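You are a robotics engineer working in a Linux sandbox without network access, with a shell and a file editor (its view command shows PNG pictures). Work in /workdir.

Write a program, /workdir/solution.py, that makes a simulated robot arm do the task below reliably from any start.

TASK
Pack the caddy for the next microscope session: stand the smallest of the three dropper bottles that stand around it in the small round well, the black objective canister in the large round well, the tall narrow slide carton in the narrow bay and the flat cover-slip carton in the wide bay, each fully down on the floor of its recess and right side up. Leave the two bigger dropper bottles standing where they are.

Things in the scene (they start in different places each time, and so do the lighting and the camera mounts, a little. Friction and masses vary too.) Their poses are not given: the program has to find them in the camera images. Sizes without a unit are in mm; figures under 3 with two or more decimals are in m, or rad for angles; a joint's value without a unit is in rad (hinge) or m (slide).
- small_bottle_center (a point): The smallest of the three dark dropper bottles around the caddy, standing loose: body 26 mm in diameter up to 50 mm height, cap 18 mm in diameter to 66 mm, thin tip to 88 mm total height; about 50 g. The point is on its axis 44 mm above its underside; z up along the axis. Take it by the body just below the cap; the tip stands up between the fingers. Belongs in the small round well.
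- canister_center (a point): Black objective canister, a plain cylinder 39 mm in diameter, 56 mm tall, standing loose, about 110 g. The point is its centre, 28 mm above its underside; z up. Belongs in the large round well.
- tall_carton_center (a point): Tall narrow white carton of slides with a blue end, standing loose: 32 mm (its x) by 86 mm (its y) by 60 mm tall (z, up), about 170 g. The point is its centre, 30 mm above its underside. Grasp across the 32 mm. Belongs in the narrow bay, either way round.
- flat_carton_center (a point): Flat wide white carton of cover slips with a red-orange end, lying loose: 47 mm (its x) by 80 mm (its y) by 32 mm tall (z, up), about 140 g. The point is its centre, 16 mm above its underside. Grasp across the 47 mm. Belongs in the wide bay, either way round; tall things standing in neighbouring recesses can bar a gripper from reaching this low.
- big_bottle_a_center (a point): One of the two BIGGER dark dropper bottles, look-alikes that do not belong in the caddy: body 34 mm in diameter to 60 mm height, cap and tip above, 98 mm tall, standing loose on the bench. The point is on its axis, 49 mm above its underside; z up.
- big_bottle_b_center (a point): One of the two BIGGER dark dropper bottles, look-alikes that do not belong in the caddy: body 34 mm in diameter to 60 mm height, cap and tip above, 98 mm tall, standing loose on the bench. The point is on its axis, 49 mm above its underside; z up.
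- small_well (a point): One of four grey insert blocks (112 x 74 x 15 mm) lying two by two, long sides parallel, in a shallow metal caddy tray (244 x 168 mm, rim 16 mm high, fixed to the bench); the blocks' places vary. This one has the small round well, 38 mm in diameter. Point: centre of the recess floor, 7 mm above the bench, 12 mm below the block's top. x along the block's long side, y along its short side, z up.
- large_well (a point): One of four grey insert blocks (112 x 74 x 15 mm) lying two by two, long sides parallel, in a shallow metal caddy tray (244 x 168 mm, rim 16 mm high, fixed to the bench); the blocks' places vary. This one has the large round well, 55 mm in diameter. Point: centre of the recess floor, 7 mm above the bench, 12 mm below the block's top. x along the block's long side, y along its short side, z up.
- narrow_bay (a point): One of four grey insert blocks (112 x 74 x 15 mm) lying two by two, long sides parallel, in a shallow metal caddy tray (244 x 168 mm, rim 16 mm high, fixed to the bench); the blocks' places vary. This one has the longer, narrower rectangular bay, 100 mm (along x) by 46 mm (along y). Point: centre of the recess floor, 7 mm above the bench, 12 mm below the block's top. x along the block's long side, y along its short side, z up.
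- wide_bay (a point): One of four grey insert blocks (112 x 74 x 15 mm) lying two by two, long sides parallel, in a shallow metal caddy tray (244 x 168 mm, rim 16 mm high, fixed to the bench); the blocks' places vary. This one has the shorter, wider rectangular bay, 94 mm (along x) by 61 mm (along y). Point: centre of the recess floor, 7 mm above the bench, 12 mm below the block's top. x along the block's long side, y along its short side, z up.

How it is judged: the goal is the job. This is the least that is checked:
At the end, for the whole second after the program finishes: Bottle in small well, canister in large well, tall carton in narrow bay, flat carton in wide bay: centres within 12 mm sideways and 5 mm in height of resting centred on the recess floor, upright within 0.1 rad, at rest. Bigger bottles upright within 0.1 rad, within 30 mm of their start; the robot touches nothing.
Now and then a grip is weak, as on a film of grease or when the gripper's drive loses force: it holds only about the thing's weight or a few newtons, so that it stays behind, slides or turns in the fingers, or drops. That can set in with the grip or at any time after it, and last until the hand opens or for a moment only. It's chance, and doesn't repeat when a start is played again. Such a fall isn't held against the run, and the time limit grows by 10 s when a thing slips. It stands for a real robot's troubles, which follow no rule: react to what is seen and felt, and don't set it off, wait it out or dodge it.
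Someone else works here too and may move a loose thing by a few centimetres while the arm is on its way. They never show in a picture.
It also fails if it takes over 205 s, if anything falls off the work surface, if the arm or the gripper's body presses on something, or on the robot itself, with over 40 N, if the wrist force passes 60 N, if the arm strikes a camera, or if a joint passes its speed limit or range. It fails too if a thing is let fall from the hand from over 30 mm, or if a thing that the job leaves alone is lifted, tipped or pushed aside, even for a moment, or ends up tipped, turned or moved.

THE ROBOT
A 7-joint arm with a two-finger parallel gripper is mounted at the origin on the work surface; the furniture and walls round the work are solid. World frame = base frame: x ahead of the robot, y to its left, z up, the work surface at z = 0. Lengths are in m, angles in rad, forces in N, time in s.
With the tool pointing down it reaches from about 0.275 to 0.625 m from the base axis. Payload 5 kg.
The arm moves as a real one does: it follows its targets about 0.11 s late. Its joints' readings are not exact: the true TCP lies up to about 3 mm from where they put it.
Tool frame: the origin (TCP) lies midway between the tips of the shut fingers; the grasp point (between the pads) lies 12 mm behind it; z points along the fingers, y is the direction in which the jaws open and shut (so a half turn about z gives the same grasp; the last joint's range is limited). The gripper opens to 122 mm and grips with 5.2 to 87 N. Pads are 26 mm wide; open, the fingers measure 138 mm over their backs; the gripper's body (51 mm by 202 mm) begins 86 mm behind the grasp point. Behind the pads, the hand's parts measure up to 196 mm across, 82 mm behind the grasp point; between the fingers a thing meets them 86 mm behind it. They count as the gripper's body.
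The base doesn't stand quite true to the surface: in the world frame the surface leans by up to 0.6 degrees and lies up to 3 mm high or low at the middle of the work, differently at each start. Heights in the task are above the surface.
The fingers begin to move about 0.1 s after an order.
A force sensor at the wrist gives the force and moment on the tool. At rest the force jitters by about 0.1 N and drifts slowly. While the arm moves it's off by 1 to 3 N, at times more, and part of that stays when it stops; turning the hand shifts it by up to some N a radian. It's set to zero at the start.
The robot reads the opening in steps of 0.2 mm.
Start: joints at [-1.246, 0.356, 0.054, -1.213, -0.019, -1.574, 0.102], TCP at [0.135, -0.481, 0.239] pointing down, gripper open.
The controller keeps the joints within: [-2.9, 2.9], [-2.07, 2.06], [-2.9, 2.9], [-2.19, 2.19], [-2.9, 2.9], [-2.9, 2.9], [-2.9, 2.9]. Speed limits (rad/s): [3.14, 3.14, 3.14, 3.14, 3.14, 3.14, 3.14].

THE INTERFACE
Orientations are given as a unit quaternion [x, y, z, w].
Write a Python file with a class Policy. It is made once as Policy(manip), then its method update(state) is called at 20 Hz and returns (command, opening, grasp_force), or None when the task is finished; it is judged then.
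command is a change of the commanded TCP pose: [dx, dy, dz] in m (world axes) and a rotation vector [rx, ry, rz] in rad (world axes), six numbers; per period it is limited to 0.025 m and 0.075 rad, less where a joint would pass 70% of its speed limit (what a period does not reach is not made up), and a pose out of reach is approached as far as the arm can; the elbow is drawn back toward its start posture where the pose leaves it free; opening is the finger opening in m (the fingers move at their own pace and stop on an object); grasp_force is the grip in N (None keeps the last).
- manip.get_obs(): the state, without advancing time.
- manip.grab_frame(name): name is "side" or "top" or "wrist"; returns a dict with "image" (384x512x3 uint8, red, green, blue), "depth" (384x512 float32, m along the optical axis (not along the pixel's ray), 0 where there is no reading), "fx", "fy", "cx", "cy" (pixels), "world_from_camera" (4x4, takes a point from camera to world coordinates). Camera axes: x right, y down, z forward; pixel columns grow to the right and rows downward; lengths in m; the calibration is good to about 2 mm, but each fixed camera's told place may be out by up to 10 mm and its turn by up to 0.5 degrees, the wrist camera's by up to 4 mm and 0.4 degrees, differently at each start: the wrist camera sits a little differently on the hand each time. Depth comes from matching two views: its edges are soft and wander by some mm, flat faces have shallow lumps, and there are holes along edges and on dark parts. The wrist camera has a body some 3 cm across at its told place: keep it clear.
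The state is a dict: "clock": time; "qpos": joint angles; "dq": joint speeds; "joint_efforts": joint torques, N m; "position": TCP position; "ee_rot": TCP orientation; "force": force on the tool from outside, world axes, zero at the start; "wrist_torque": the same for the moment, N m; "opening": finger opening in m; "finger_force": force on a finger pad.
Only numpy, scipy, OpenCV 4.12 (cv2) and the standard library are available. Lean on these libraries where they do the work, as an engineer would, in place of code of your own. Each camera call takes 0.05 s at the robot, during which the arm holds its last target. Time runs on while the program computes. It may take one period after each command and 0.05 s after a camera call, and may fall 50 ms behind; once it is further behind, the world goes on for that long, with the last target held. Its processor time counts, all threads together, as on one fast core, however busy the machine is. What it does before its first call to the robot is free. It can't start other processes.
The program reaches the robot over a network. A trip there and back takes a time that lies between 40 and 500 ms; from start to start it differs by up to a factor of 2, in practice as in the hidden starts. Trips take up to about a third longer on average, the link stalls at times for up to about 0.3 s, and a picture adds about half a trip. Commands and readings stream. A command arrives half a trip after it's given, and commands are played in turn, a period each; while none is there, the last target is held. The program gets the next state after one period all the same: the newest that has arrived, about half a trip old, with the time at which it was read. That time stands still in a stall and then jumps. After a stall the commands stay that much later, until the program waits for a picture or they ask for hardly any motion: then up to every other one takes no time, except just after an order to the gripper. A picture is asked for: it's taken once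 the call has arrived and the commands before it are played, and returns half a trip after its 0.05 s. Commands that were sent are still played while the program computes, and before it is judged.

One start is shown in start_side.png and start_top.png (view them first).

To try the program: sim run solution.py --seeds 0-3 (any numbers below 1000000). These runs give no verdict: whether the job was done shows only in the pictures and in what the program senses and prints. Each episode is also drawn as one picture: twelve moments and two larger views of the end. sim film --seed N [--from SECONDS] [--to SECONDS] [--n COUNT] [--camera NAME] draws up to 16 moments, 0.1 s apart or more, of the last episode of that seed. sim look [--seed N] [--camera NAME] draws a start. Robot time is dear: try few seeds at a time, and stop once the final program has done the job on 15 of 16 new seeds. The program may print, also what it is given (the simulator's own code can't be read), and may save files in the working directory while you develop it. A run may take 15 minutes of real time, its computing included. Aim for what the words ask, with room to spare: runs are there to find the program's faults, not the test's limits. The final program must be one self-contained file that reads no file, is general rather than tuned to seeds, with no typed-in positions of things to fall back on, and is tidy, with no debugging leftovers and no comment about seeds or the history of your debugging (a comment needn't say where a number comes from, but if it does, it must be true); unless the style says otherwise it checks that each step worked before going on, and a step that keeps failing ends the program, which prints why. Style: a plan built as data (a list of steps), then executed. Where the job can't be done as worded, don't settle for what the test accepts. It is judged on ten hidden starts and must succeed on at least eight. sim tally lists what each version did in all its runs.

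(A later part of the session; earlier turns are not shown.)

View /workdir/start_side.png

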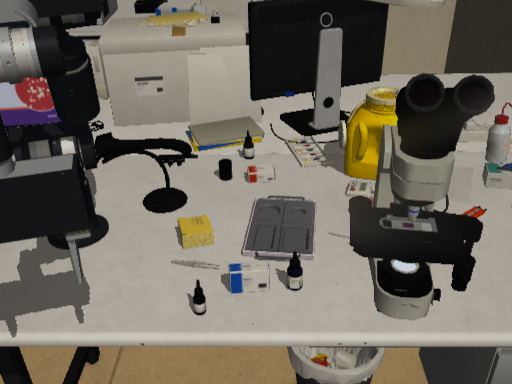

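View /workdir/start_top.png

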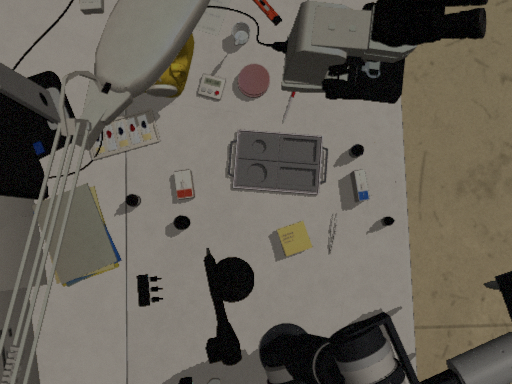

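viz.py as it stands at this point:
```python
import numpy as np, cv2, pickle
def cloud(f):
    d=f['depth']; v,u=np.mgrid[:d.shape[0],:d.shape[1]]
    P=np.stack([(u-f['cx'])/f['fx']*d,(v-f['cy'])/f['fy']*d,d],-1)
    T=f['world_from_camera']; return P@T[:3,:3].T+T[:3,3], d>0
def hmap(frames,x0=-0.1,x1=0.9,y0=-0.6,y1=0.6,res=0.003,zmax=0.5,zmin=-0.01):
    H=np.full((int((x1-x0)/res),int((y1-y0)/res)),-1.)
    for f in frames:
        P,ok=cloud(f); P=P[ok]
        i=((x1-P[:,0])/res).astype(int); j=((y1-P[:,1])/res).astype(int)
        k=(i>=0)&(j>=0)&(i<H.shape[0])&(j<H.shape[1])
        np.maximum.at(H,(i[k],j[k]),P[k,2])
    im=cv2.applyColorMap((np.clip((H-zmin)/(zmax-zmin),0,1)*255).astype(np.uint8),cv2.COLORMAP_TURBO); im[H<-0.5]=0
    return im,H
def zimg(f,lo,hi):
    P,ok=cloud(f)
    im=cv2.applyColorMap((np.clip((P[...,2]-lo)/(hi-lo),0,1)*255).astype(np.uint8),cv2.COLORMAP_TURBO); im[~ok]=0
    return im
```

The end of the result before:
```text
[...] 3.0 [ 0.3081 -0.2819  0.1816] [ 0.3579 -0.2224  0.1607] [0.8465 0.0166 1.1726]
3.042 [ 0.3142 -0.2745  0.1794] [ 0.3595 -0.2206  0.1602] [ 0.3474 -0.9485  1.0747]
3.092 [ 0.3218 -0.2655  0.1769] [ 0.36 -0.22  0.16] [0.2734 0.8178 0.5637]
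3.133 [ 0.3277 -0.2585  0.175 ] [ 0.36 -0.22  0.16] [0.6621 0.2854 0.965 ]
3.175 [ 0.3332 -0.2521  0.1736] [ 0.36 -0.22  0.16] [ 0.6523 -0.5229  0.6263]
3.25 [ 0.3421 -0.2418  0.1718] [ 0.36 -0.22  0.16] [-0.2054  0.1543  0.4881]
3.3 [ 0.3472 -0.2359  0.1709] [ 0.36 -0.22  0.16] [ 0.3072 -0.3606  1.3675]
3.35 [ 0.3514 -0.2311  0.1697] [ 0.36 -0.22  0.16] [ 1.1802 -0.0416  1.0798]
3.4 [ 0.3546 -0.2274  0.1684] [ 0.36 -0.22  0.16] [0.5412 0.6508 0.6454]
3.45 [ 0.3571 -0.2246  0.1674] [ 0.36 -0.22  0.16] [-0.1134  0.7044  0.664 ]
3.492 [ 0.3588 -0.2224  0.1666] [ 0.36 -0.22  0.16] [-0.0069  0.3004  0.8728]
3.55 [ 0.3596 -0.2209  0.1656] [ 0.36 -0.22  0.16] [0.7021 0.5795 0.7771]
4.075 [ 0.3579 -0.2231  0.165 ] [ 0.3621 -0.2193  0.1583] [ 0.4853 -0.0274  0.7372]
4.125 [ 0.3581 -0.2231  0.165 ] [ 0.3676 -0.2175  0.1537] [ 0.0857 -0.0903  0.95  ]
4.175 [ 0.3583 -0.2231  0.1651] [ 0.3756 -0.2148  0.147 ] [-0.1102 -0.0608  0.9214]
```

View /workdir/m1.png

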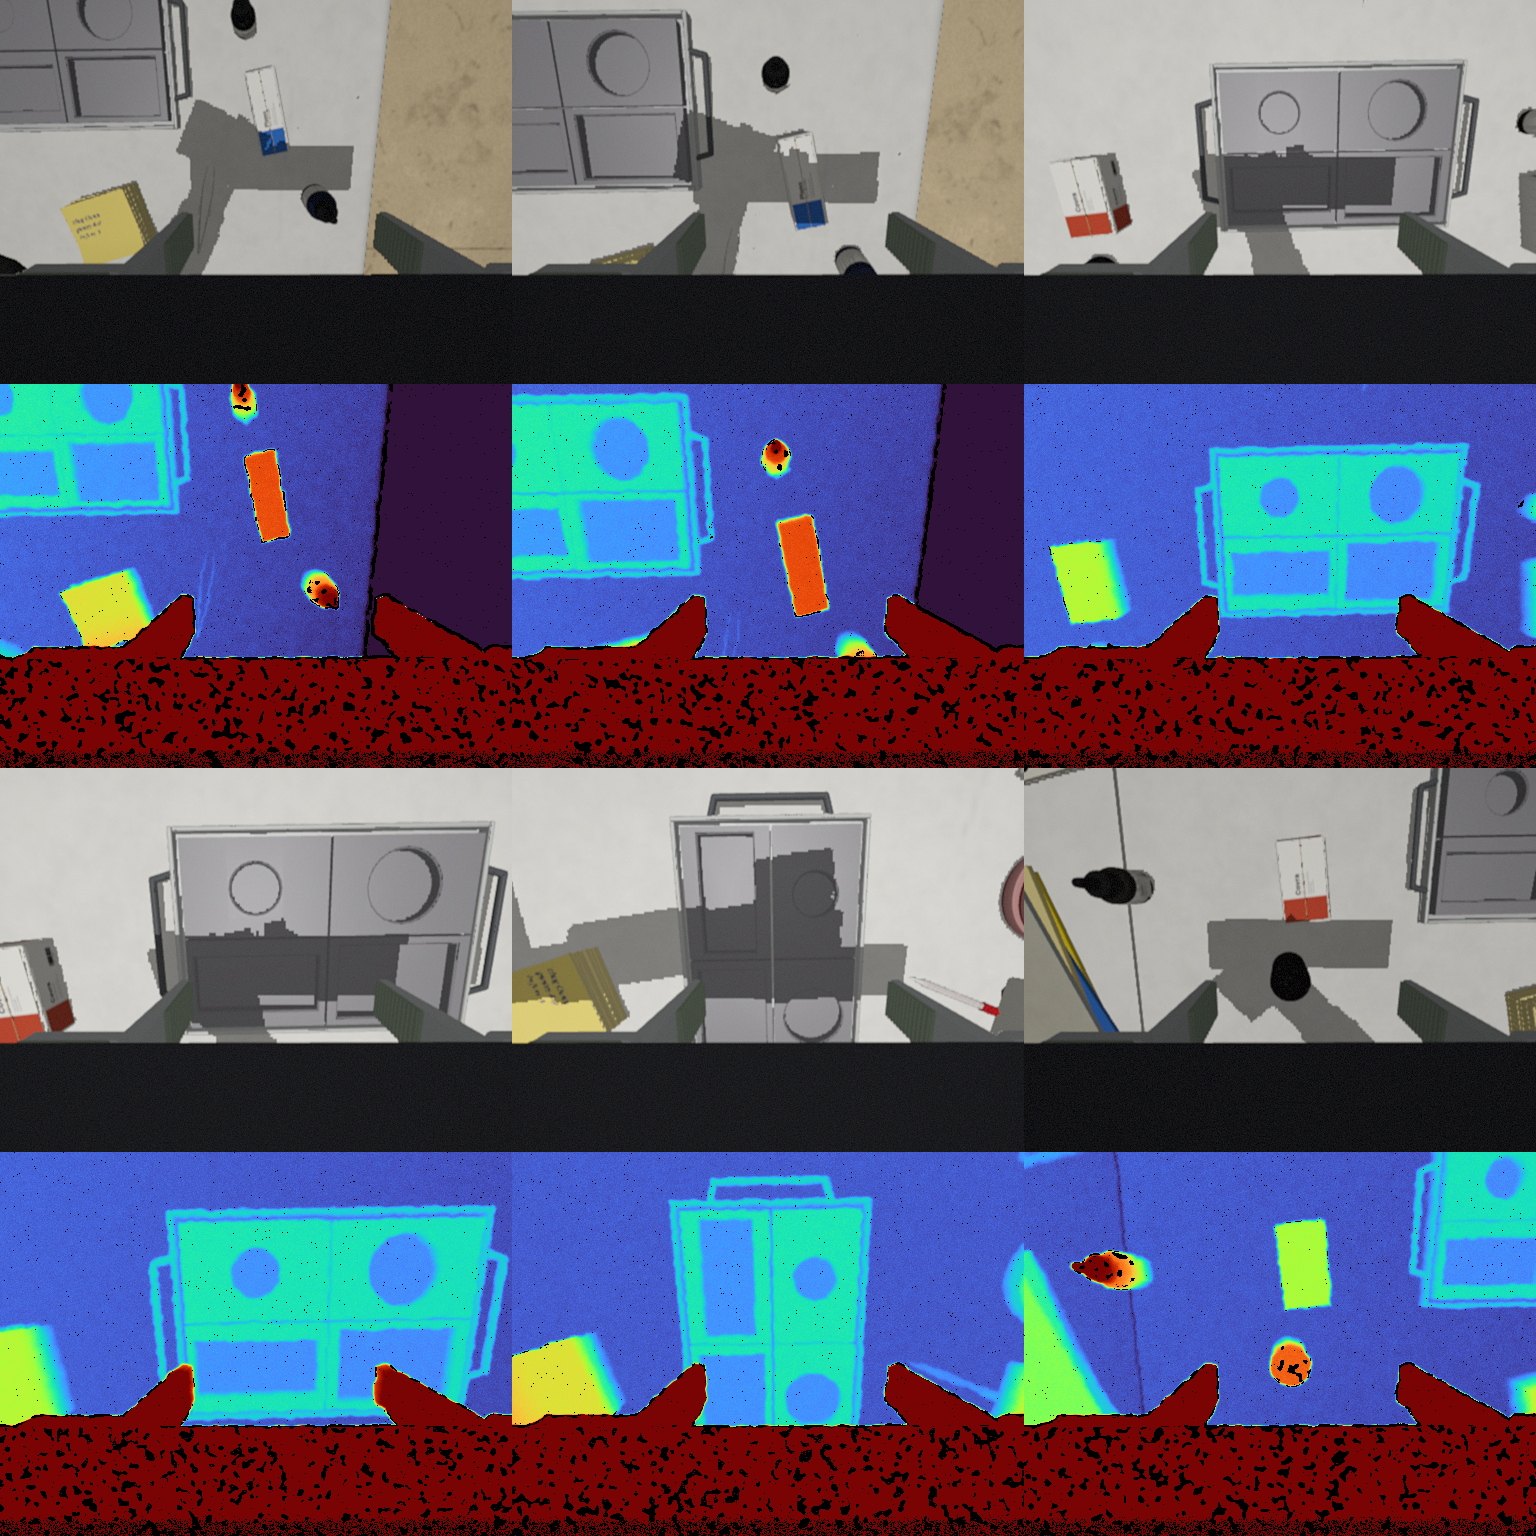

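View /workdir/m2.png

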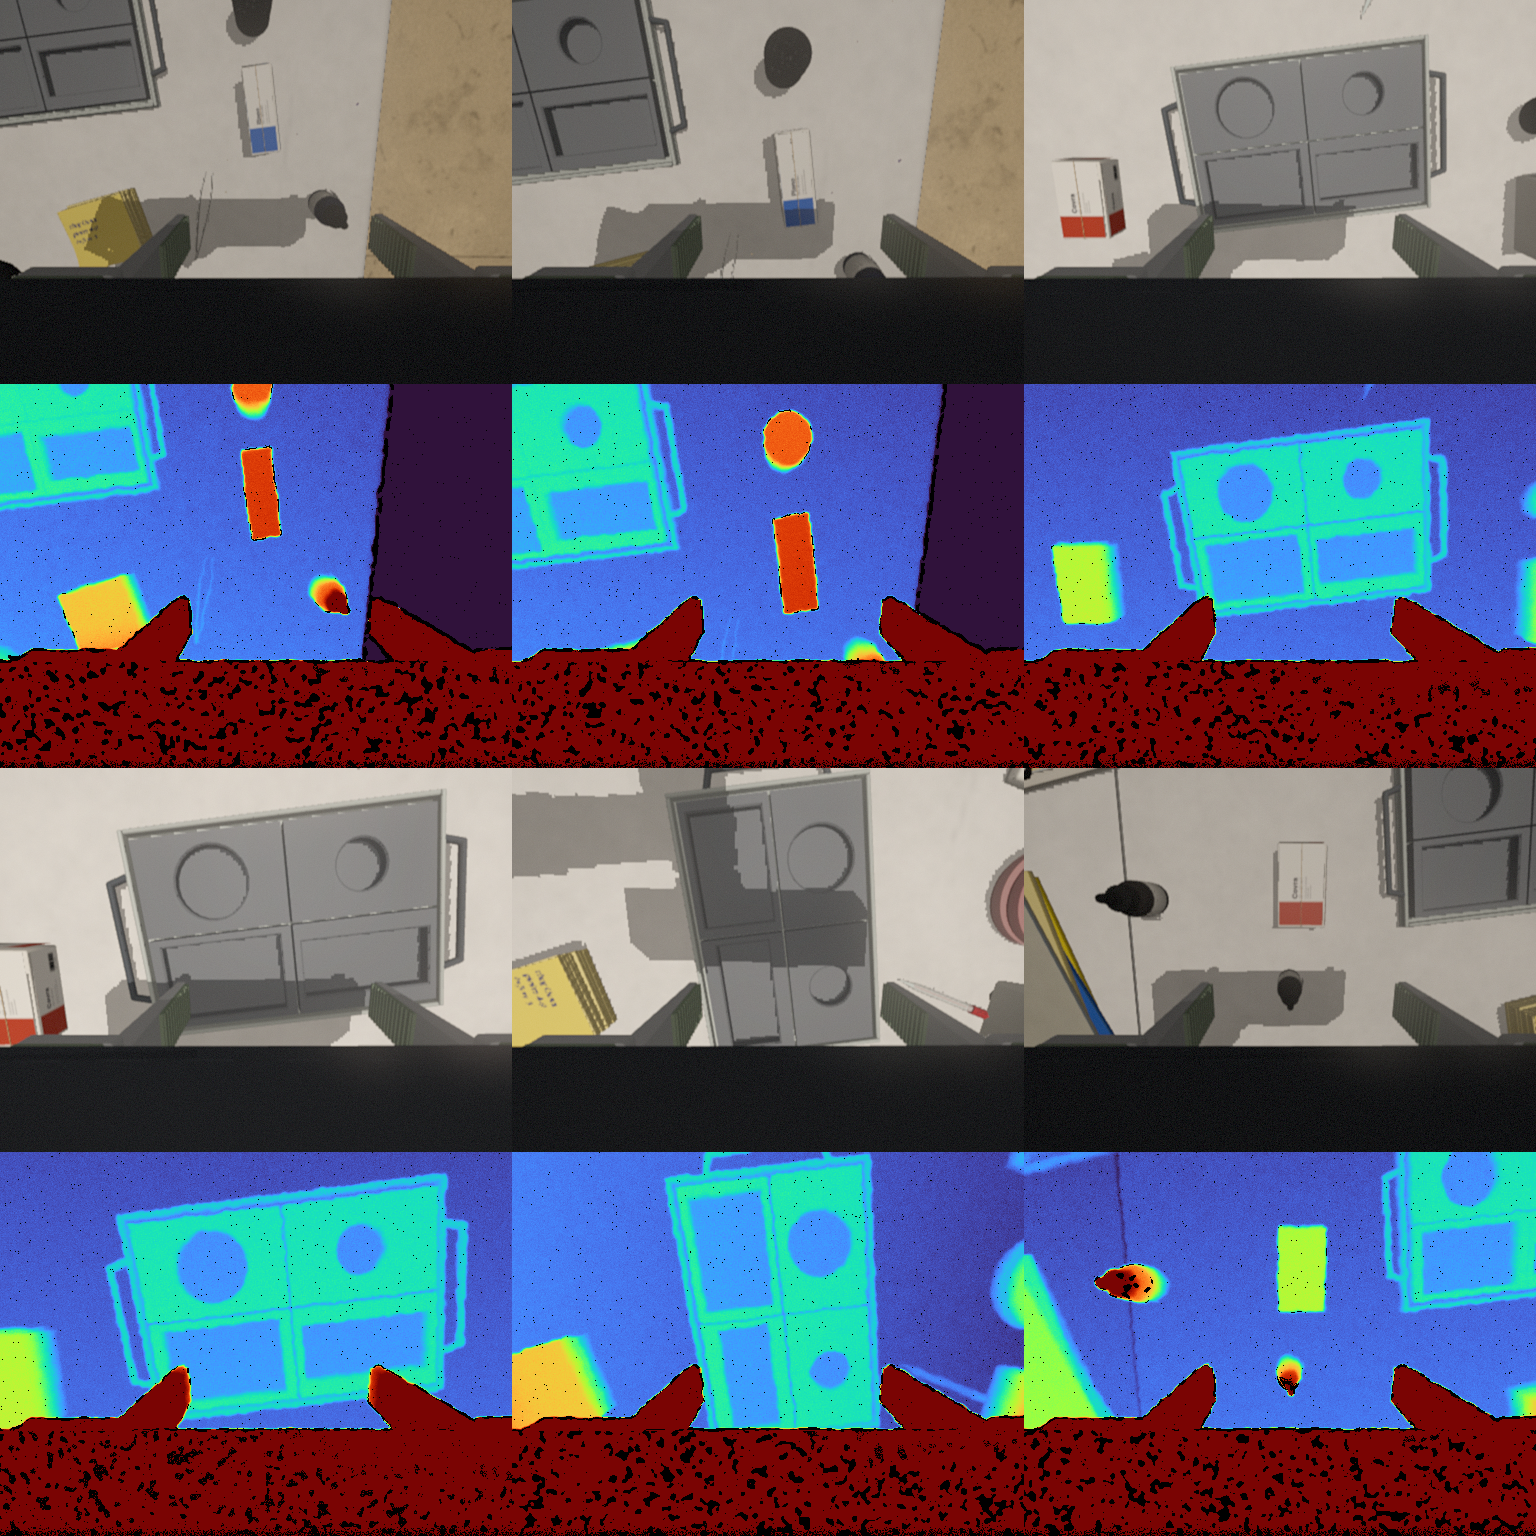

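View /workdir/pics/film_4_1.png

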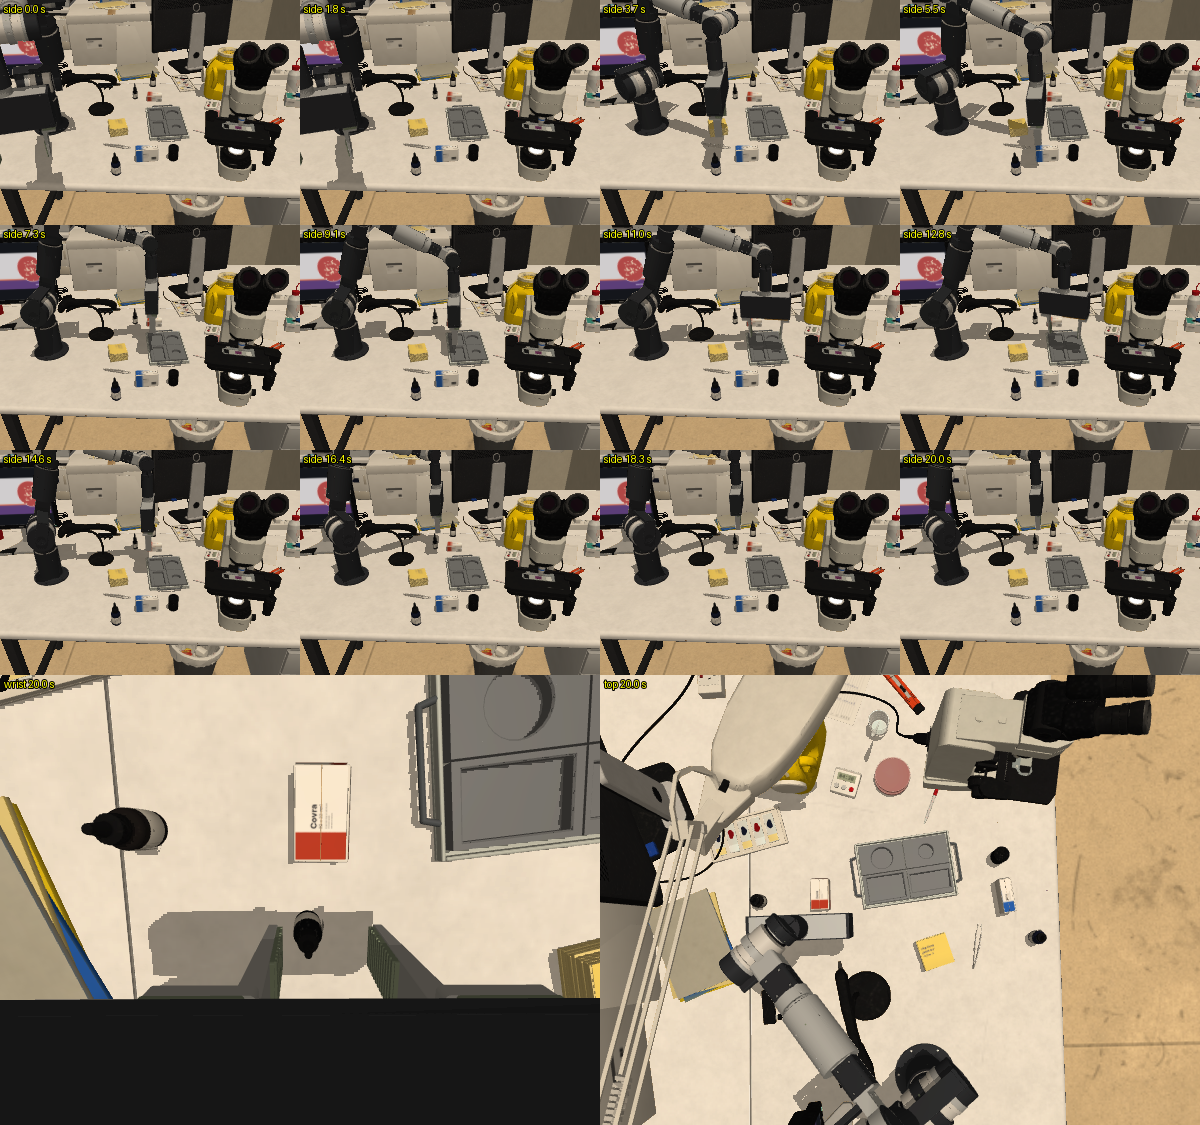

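```bash
cd /workdir; cat >> viz.py <<'E'
from scipy.spatial.transform import Rotation as R
np.set_printoptions(precision=4,suppress=True,linewidth=250)
def scat(A,lim,size=500,col=None,step=0.01):
    im=np.full((size,size,3),255,np.uint8)
    s=size/(lim[1]-lim[0])
    for g in np.arange(np.ceil(lim[0]/step)*step,lim[1],step): cv2.line(im,(int((g-lim[0])*s),0),(int((g-lim[0])*s),size),(120,120,255) if abs(g)<1e-6 else (225,225,225))
    for g in np.arange(np.ceil(lim[2]/step)*step,lim[2]+lim[1]-lim[0],step): r=size-1-int((g-lim[2])*s); cv2.line(im,(0,r),(size,r),(120,120,255) if abs(g)<1e-6 else (225,225,225))
    u=((A[:,0]-lim[0])*s).astype(int); v=size-1-((A[:,1]-lim[2])*s).astype(int)
    k=(u>=0)&(v>=0)&(u<size-1)&(v<size-1)
    for a in (0,1):
      for b in (0,1): im[v[k]+a,u[k]+b]=0 if col is None else col[k]
    return im
def tool(st):
    T=np.eye(4);T[:3,:3]=R.from_quat(st['ee_rot']).as_matrix();T[:3,3]=st['position'];return T
E
python3 -c "
from viz import *
rows=[]
for k in (1,2,3):
  fr,log=pickle.load(open(f'data/p1_{k}.pkl','rb'))
  f=fr[2];P,ok=cloud(f);T=tool(f['st']);Q=(P[ok]-T[:3,3])@T[:3,:3]; c=f['image'][ok][:,::-1]*2
  m=(Q[:,2]<0.02)
  Q=Q[m];c=c[m]
  rows.append(np.hstack([scat(Q[:,[1,2]]*[1,-1],(-0.1,0.1,-0.02),col=c),scat(Q[:,[0,2]]*[1,-1],(-0.07,0.07,-0.02),col=c),scat(Q[:,[1,0]],(-0.1,0.1,-0.1),col=c)]))
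cv2.imwrite('m.png',np.vstack(rows))
rows=[]
for k,i,c in ((2,9,(0.35,0.28)),(1,4,(0.56,-0.19)),(1,9,(0.35,0.28)),(2,9,(0.45,0.42))):
  fr,log=pickle.load(open(f'data/p1_{k}.pkl','rb'))
  f=fr[i];P,ok=cloud(f);m=ok&(np.hypot(P[...,0]-c[0],P[...,1]-c[1])<0.045)&(P[...,2]<0.11)
  Q=P[m];cc=np.median(Q[Q[:,2]>0.045],0);Q=Q-[cc[0],cc[1],0];col=f['image'][m][:,::-1]
  v,u=np.nonzero(m&(P[...,2]>0.02));u0,v0=int(u.mean()),int(v.mean());sl=np.s_[max(v0-50,0):max(v0-50,0)+100,u0-50:u0+50]
  rs=lambda a:cv2.resize(a,(400,400),interpolation=0)
  rows.append(np.hstack([rs(f['image'][sl][...,::-1]),rs(zimg(f,0,0.1)[sl]),scat(Q[:,[0,2]],(-0.055,0.055,-0.01),400,col),scat(Q[:,[1,2]],(-0.055,0.055,-0.01),400,col)]))
cv2.imwrite('m2.png',np.vstack(rows))
"
```

View /workdir/m.png

View /workdir/m2.png

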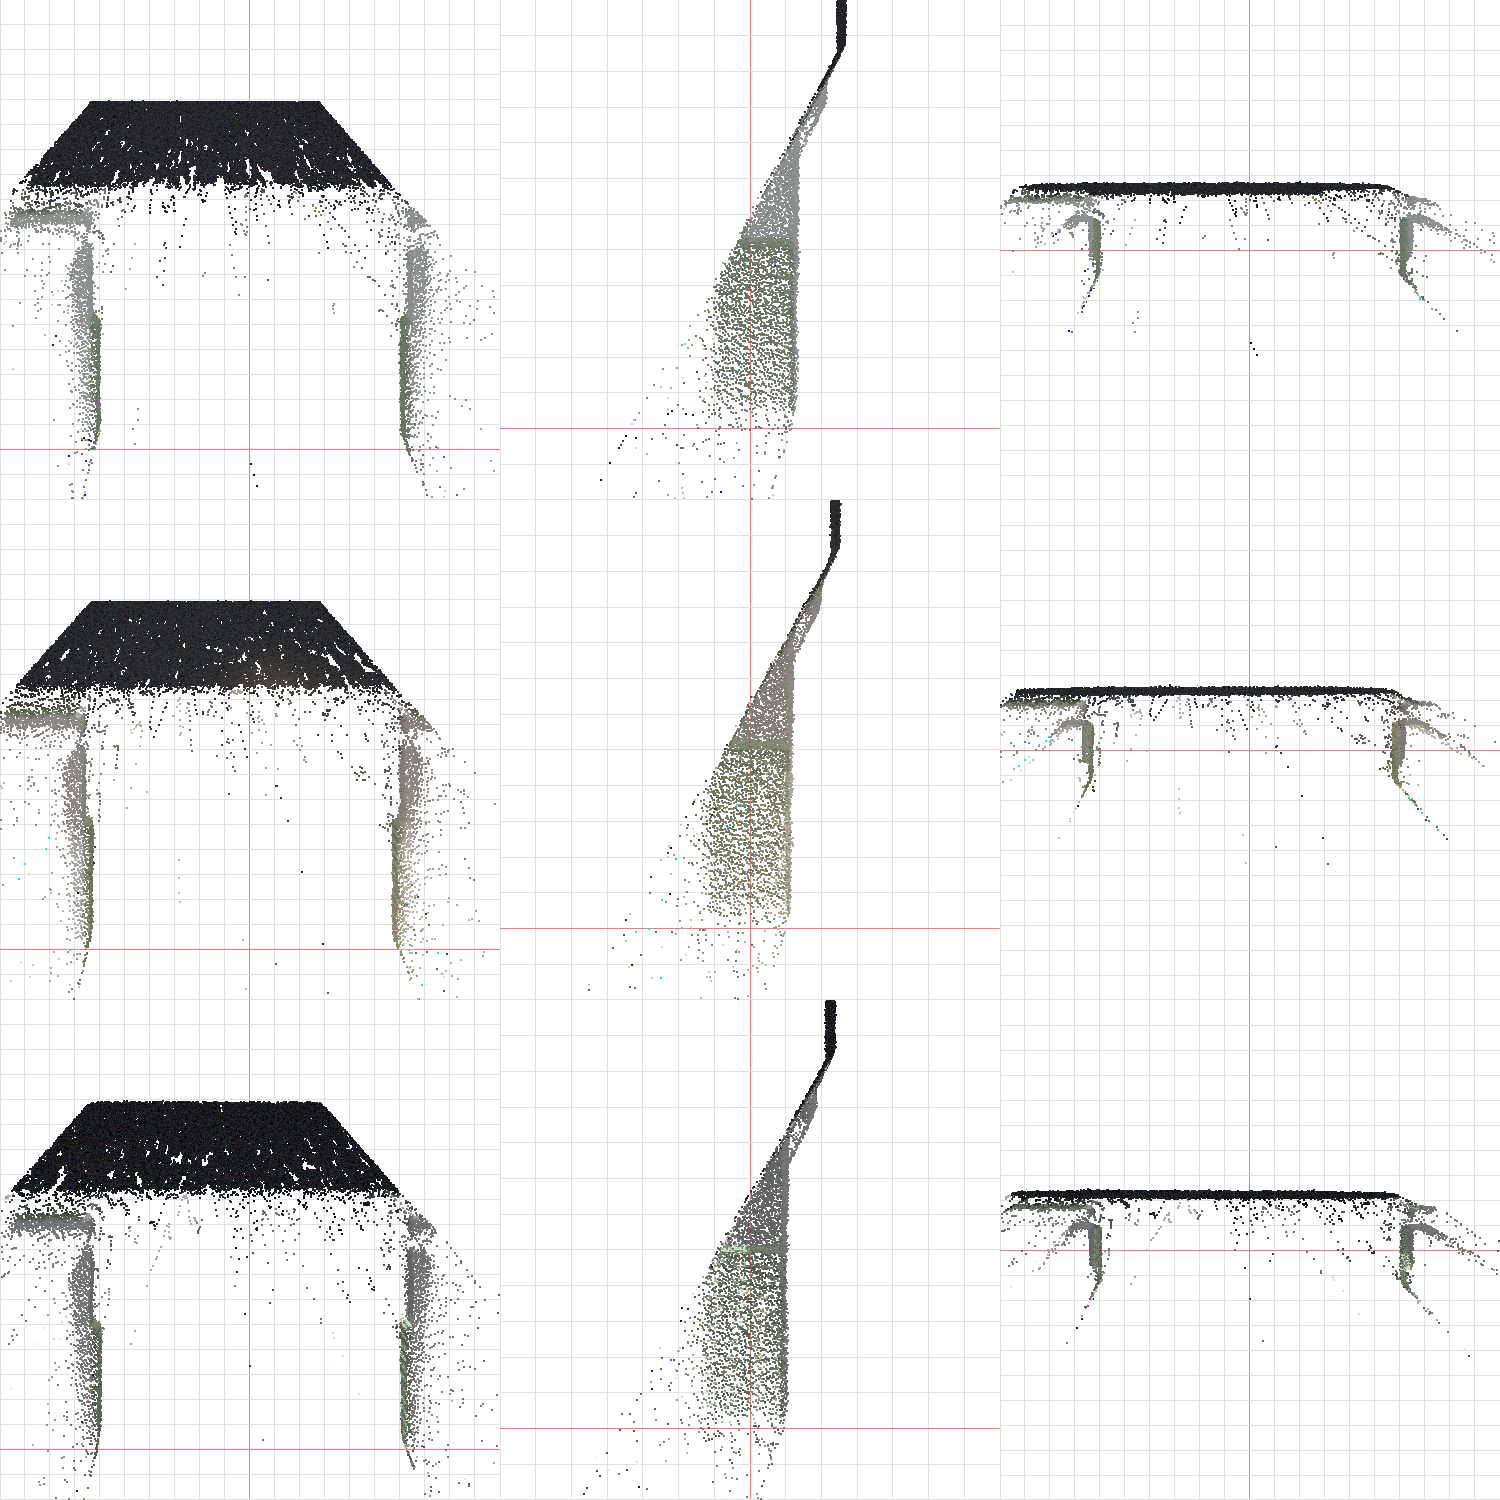

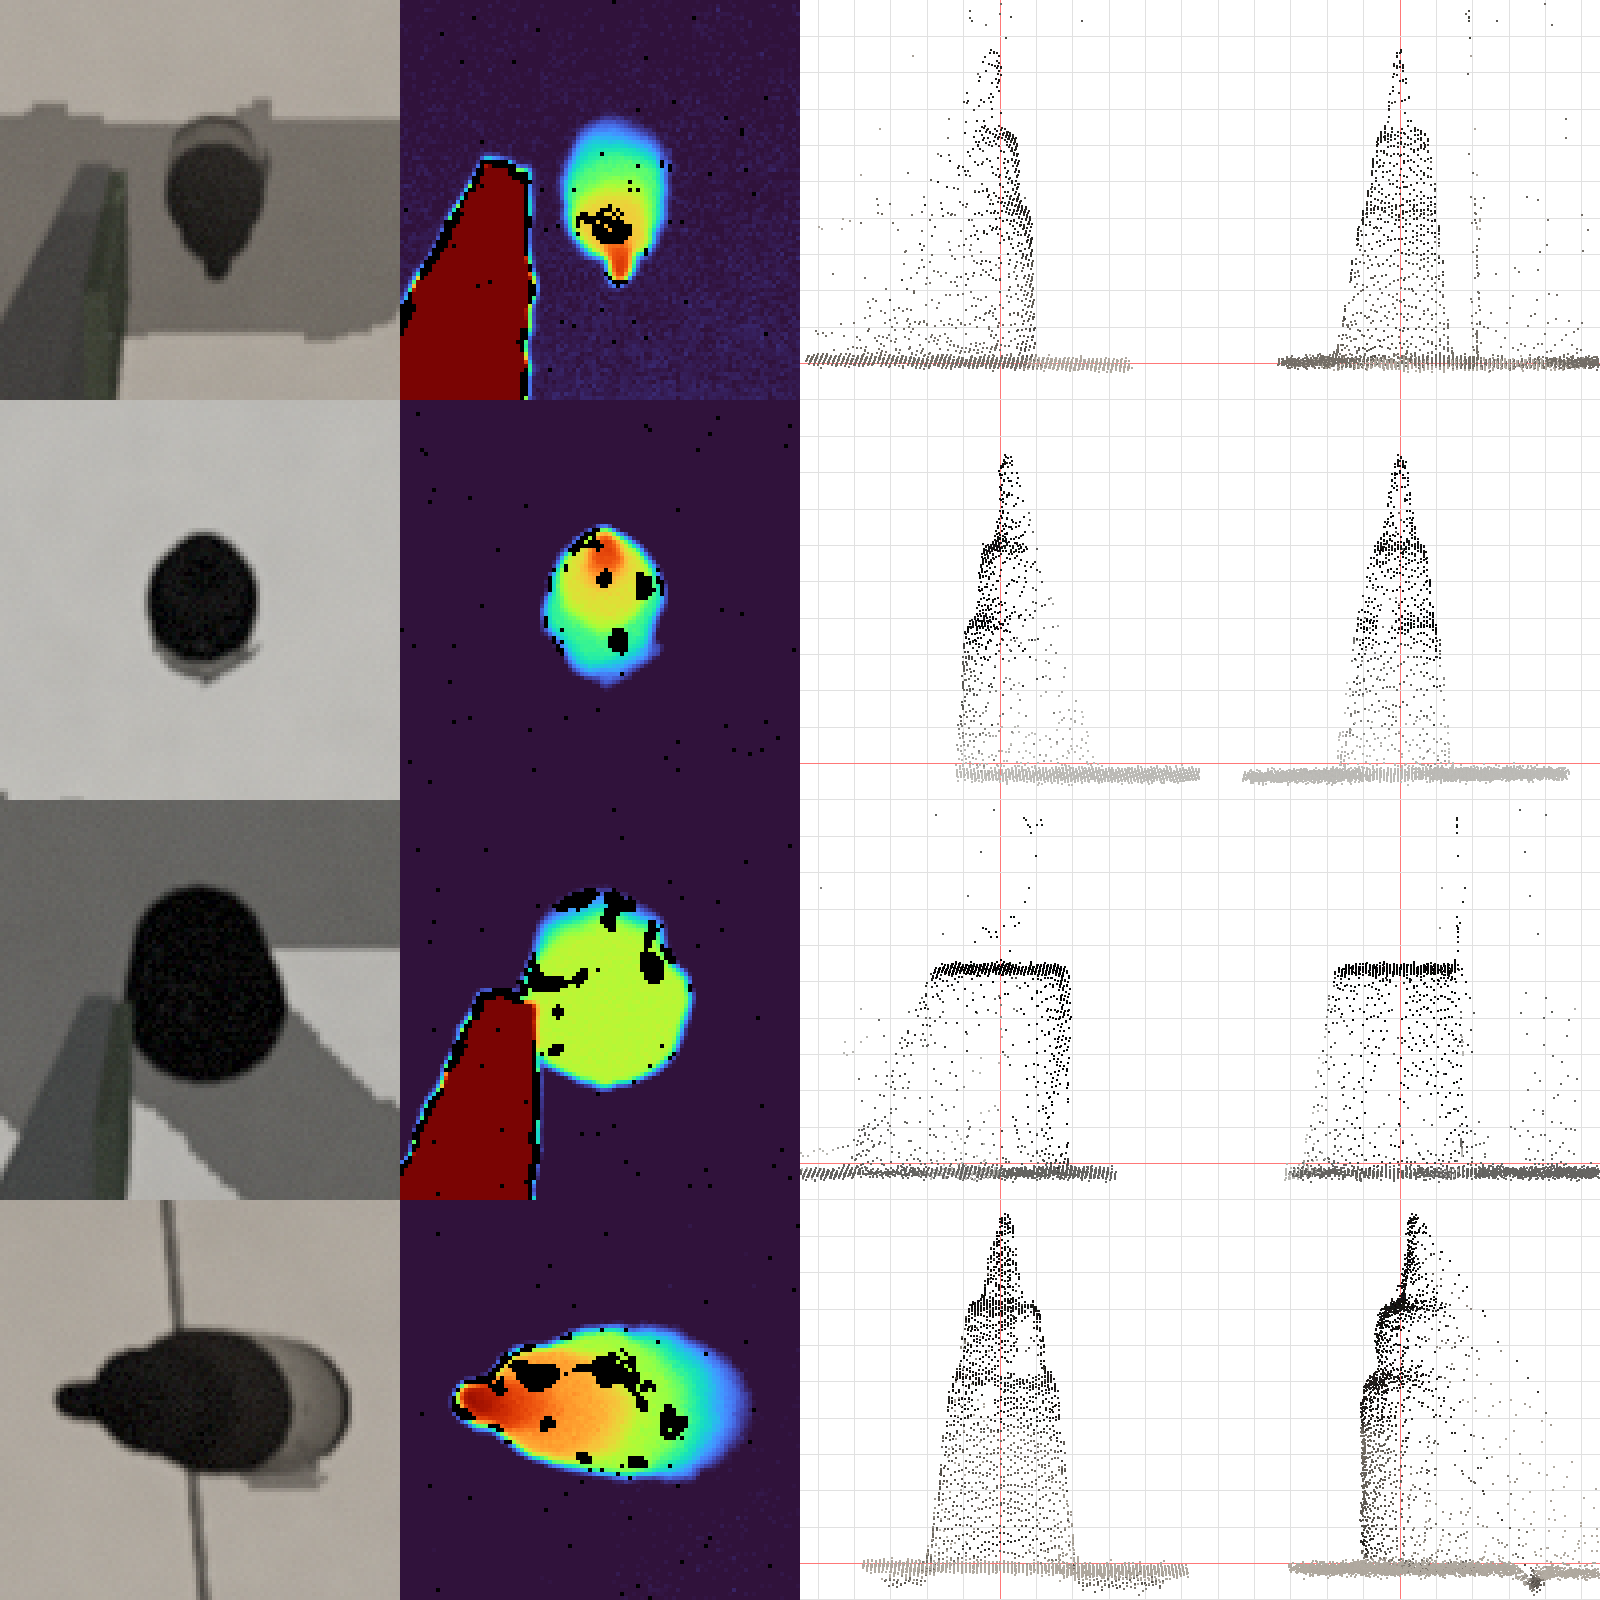

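```bash
cd /workdir; for s in 5 6 7 8 9 10 11 12 13 14 15 16; do sim look --seed $s --camera top; done >/dev/null; python3 -c "
import cv2,numpy as np
ims=[cv2.convertScaleAbs(cv2.imread(f'pics/look_{i}.png')[50:290,80:420],alpha=1.6) for i in range(7,19)]
cv2.imwrite('m.png',cv2.resize(np.vstack([np.hstack(ims[a:a+4]) for a in (0,4,8)]),None,fx=1.25,fy=1.25))"
python3 -c "
from viz import *
from scipy.optimize import least_squares
fr,log=pickle.load(open('data/p1_1.pkl','rb'))
for s,p,q,o in log[-26:]: print(round(s['clock'],3),o,s['opening'],s['finger_force'],np.abs(s['dq']).max().round(3))
S=[l[0] for l in log[::4]]
def fk(q,x):
    T=np.eye(4)
    for i,(a,sg) in enumerate(zip('zyzyzyz',(1,1,1,-1,1,-1,1))):
        D=np.eye(4);D[:3,3]=x[3*i:3*i+3];D[:3,:3]=R.from_euler(a,sg*q[i]).as_matrix();T=T@D
    return T[:3,3]
def mk(v):
    x=np.zeros(21);x[5]=v[0];x[11]=v[1];x[9]=v[4];x[12]=v[5];x[17]=v[2];x[20]=v[3];x[16]=v[6];x[18]=v[7];return x
r=least_squares(lambda v:np.concatenate([fk(s['qpos'],mk(v))-s['position'] for s in S]),[.2,.4,.4,.3,0,0,0,0]);print(r.x,np.abs(r.fun).max())
for k in (1,2,3):
  fr,log=pickle.load(open(f'data/p1_{k}.pkl','rb'))
  f=fr[2];P,ok=cloud(f);T=tool(f['st']);Q=(P-T[:3,3])@T[:3,:3]
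  x,y,z=np.moveaxis(Q,-1,0)
  face=ok&(z<-0.112)&(abs(y)<0.04); fx=np.median(x[face])
  pad=ok&(z>-0.045)&(z<-0.012)&(abs(x-fx+0.0255)<0.006)&(abs(y)<0.07)
  l,r=np.median(y[pad&(y<0)]),np.median(y[pad&(y>0)])
  g=cv2.cvtColor(f['image'],cv2.COLOR_RGB2GRAY)[:,240:320].astype(float).mean(1)
  d=f['depth'][:,240:320]; rows=[np.max(np.nonzero(c>0.2)[0]) for c in d.T]
  near=[np.min(np.nonzero((c>0)&(c<0.11))[0]) for c in d.T]
  C=np.linalg.inv(T)@f['world_from_camera']
  gd=-np.diff(g[260:295]); row=260.5+(gd**2*np.arange(34)).sum()/(gd**2).sum()
  out=[]
  for v in (row,np.median(near)-0.5):
    ray=C[:3,:3]@[0.08,(v-f['cy'])/f['fy'],1]; out.append((C[:3,3]+ray*(fx-C[0,3])/ray[0])[2])
  print(fx,l,r,(l+r)/2,r-l,row,np.median(rows),np.median(near),out)
"
```

View /workdir/m.png

```text
15.342 0.122 0.12198 0.0 0.105
15.417 0.122 0.12198 0.0 0.031
15.9 0.05 0.12198 0.0 0.007
15.975 0.05 0.12198 0.0 0.004
16.025 0.05 0.12198 0.0 0.003
16.05 0.05 0.12198 0.0 0.003
16.1 0.05 0.12198 0.0 0.003
16.142 0.05 0.12198 0.0 0.005
16.208 0.05 0.12198 0.0 0.016
16.25 0.05 0.12198 0.0 0.022
16.317 0.05 0.11856000000000001 0.0 0.023
16.375 0.05 0.11103600000000001 0.0 0.022
16.425 0.05 0.103512 0.0 0.024
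16.475 0.05 0.09576000000000001 0.0 0.025
16.508 0.05 0.090516 0.0 0.025
16.575 0.05 0.07980000000000001 0.0 0.025
16.625 0.05 0.072048 0.0 0.025
16.658 0.05 0.06657600000000001 0.0 0.024
16.717 0.05 0.057456 0.0 0.024
16.775 0.05 0.052212 0.0 0.023
16.808 0.05 0.051072000000000006 0.0 0.023
16.858 0.05 0.050388 0.0 0.022
16.892 0.05 0.05016 0.0 0.022
17.425 0.05 0.049932000000000004 0.0 0.002
17.883 0.05 0.049932000000000004 0.0 0.002
18.342 0.05 0.049932000000000004 0.0 0.007
[ 0.3057  0.3657  0.3628  0.42    0.0085 -0.0118 -0.0449  0.0012] 0.013521305478630452
0.025485541821257996 -0.06088436492793923 0.06086618256266157 -9.091182638830408e-06 0.1217505474906008 274.47273496392273 272.0 276.0 [np.float64(-0.10567479359776898), np.float64(-0.10625951097986451)]
0.023877931053370514 -0.06382337331316862 0.0578309633704175 -0.0029962049713755587 0.12165433668358612 277.5276283721671 275.0 278.0 [np.float64(-0.10463129458973869), np.float64(-0.10461551129722178)]
0.022348411289410626 -0.06023928739026911 0.06114953834215228 0.0004551254759415854 0.1213888257324214 279.88167897795427 277.0 281.0 [np.float64(-0.10335218421381896), np.float64(-0.10370501869867951)]
```

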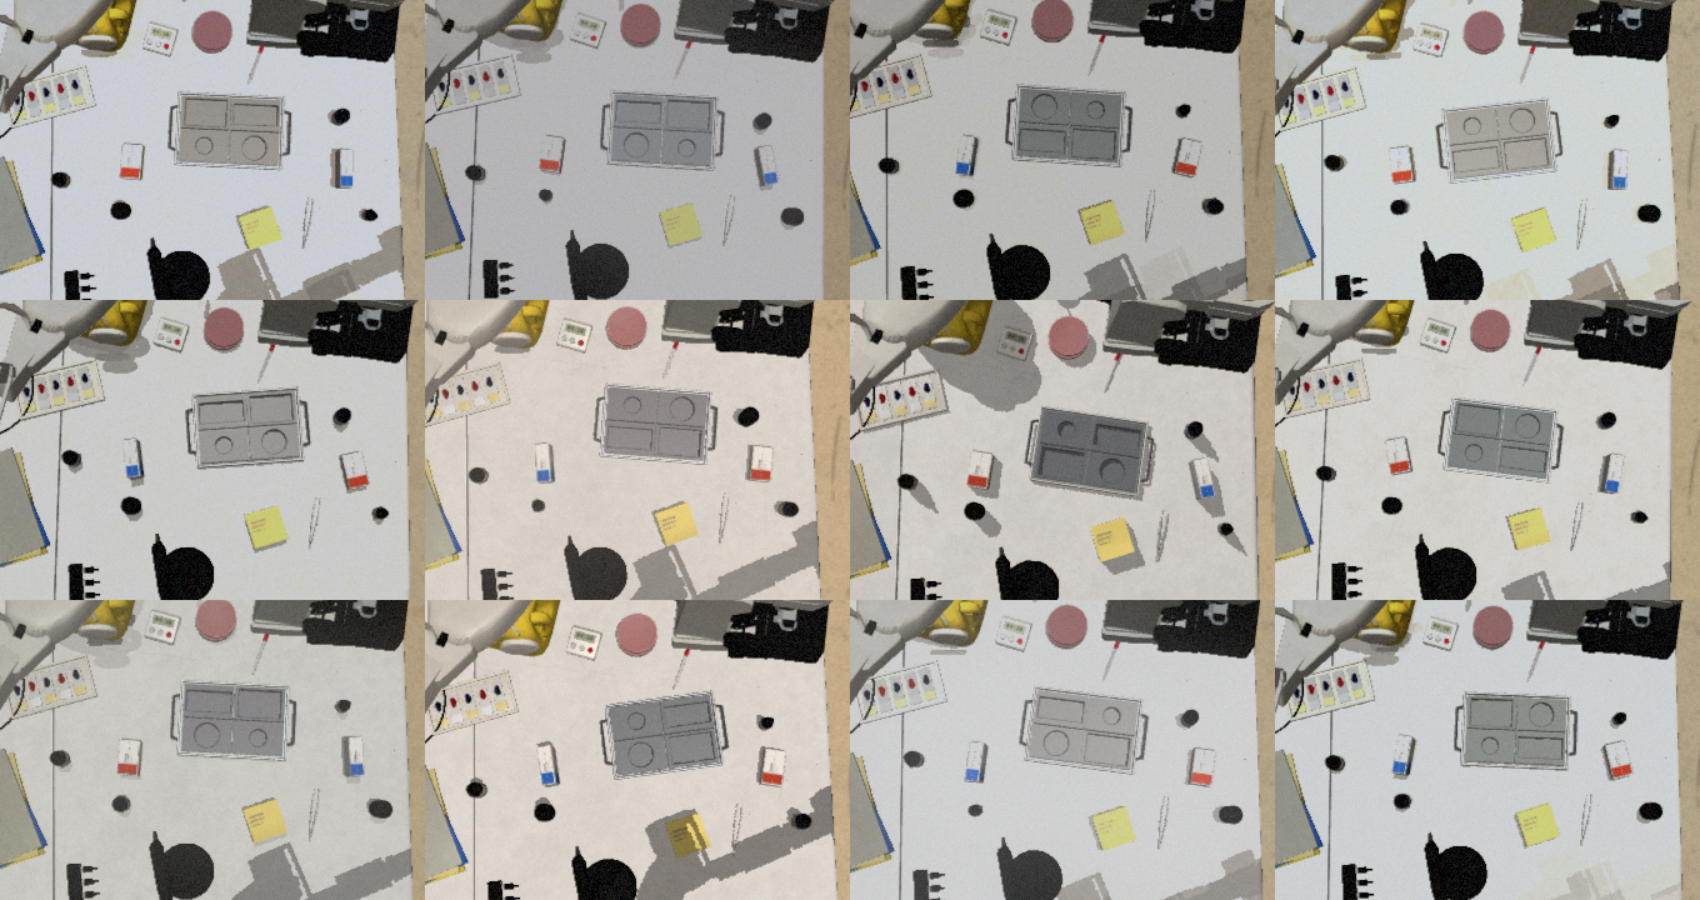

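```bash
cd /workdir; python3 -c "
from viz import *
from scipy.optimize import least_squares
import itertools
fr,log=pickle.load(open('data/p1_1.pkl','rb'))
S=[l[0] for l in log[::4]]
q=np.array([s['qpos'] for s in S]);Pp=np.array([s['position'] for s in S]);Rr=R.from_quat([s['ee_rot'] for s in S])
best=[]
for sg in itertools.product((1,-1),repeat=5):
    sg=(1,1)+sg;r=R.identity(len(q));Ms=[np.tile(np.eye(3),(len(q),1,1))]
    for i,a in enumerate('zyzyzyz'):
        r=r*R.from_euler(a,sg[i]*q[:,i]);Ms.append(r.as_matrix())
    e=(r.inv()*Rr);best.append(((e*e.mean().inv()).magnitude().max(),sg,e.mean().as_rotvec(),Ms))
best.sort(key=lambda b:b[0]);print([b[:3] for b in best[:3]])
A=np.concatenate(best[0][3],2).reshape(-1,24)
x=np.linalg.lstsq(np.vstack([A,1e-3*np.eye(24)]),np.r_[Pp.ravel(),np.zeros(24)],rcond=None)[0];print(x.reshape(8,3),np.abs(A@x-Pp.ravel()).max())
f=fr[-1];P,ok=cloud(f);T=tool(f['st']);m=ok&(P[...,2]>0.1);c=f['image'][m][:,::-1];Q=P[m]-T[:3,3]
f=fr[-2];P,ok=cloud(f);m=ok&(P[...,2]>0.1)&(P[...,1]<0.5);c2=f['image'][m][:,::-1];Q2=P[m]-T[:3,3]
Q=np.vstack([Q,Q2]);c=np.vstack([c,c2]);print(T[:3,3])
k=(abs(Q[:,0])<0.15);k2=abs(Q[:,1])<0.12
cv2.imwrite('m.png',np.hstack([scat(Q[k][:,[1,2]],(-0.3,0.3,0),600,c[k],0.05),scat(Q[k2][:,[0,2]],(-0.4,0.2,0),600,c[k2],0.05),scat(Q[Q[:,2]>0.25][:,[0,1]],(-0.3,0.3,-0.3),600,c[Q[:,2]>0.25],0.05)]))
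"
```

View /workdir/m.png

```text
[(np.float64(6.209055849387021e-16), (1, 1, 1, -1, 1, -1, 1), array([-0.    , -0.    ,  3.1416])), (np.float64(0.17380569985639177), (1, 1, 1, -1, -1, -1, 1), array([ 0.0359, -0.0831,  3.1102])), (np.float64(0.4220064337506451), (1, 1, -1, -1, 1, -1, 1), array([-0.0569,  0.0651,  2.9054]))]
[[ 0.      0.      0.1152]
 [ 0.0001  0.0328  0.1152]
 [-0.0001  0.0328  0.19  ]
 [ 0.0001 -0.0285  0.19  ]
 [ 0.     -0.0285  0.1809]
 [-0.     -0.0263  0.1809]
 [ 0.0001 -0.0263  0.174 ]
 [-0.     -0.      0.174 ]] 3.0714624835725957e-06
[0.3747 0.2568 0.1254]
```

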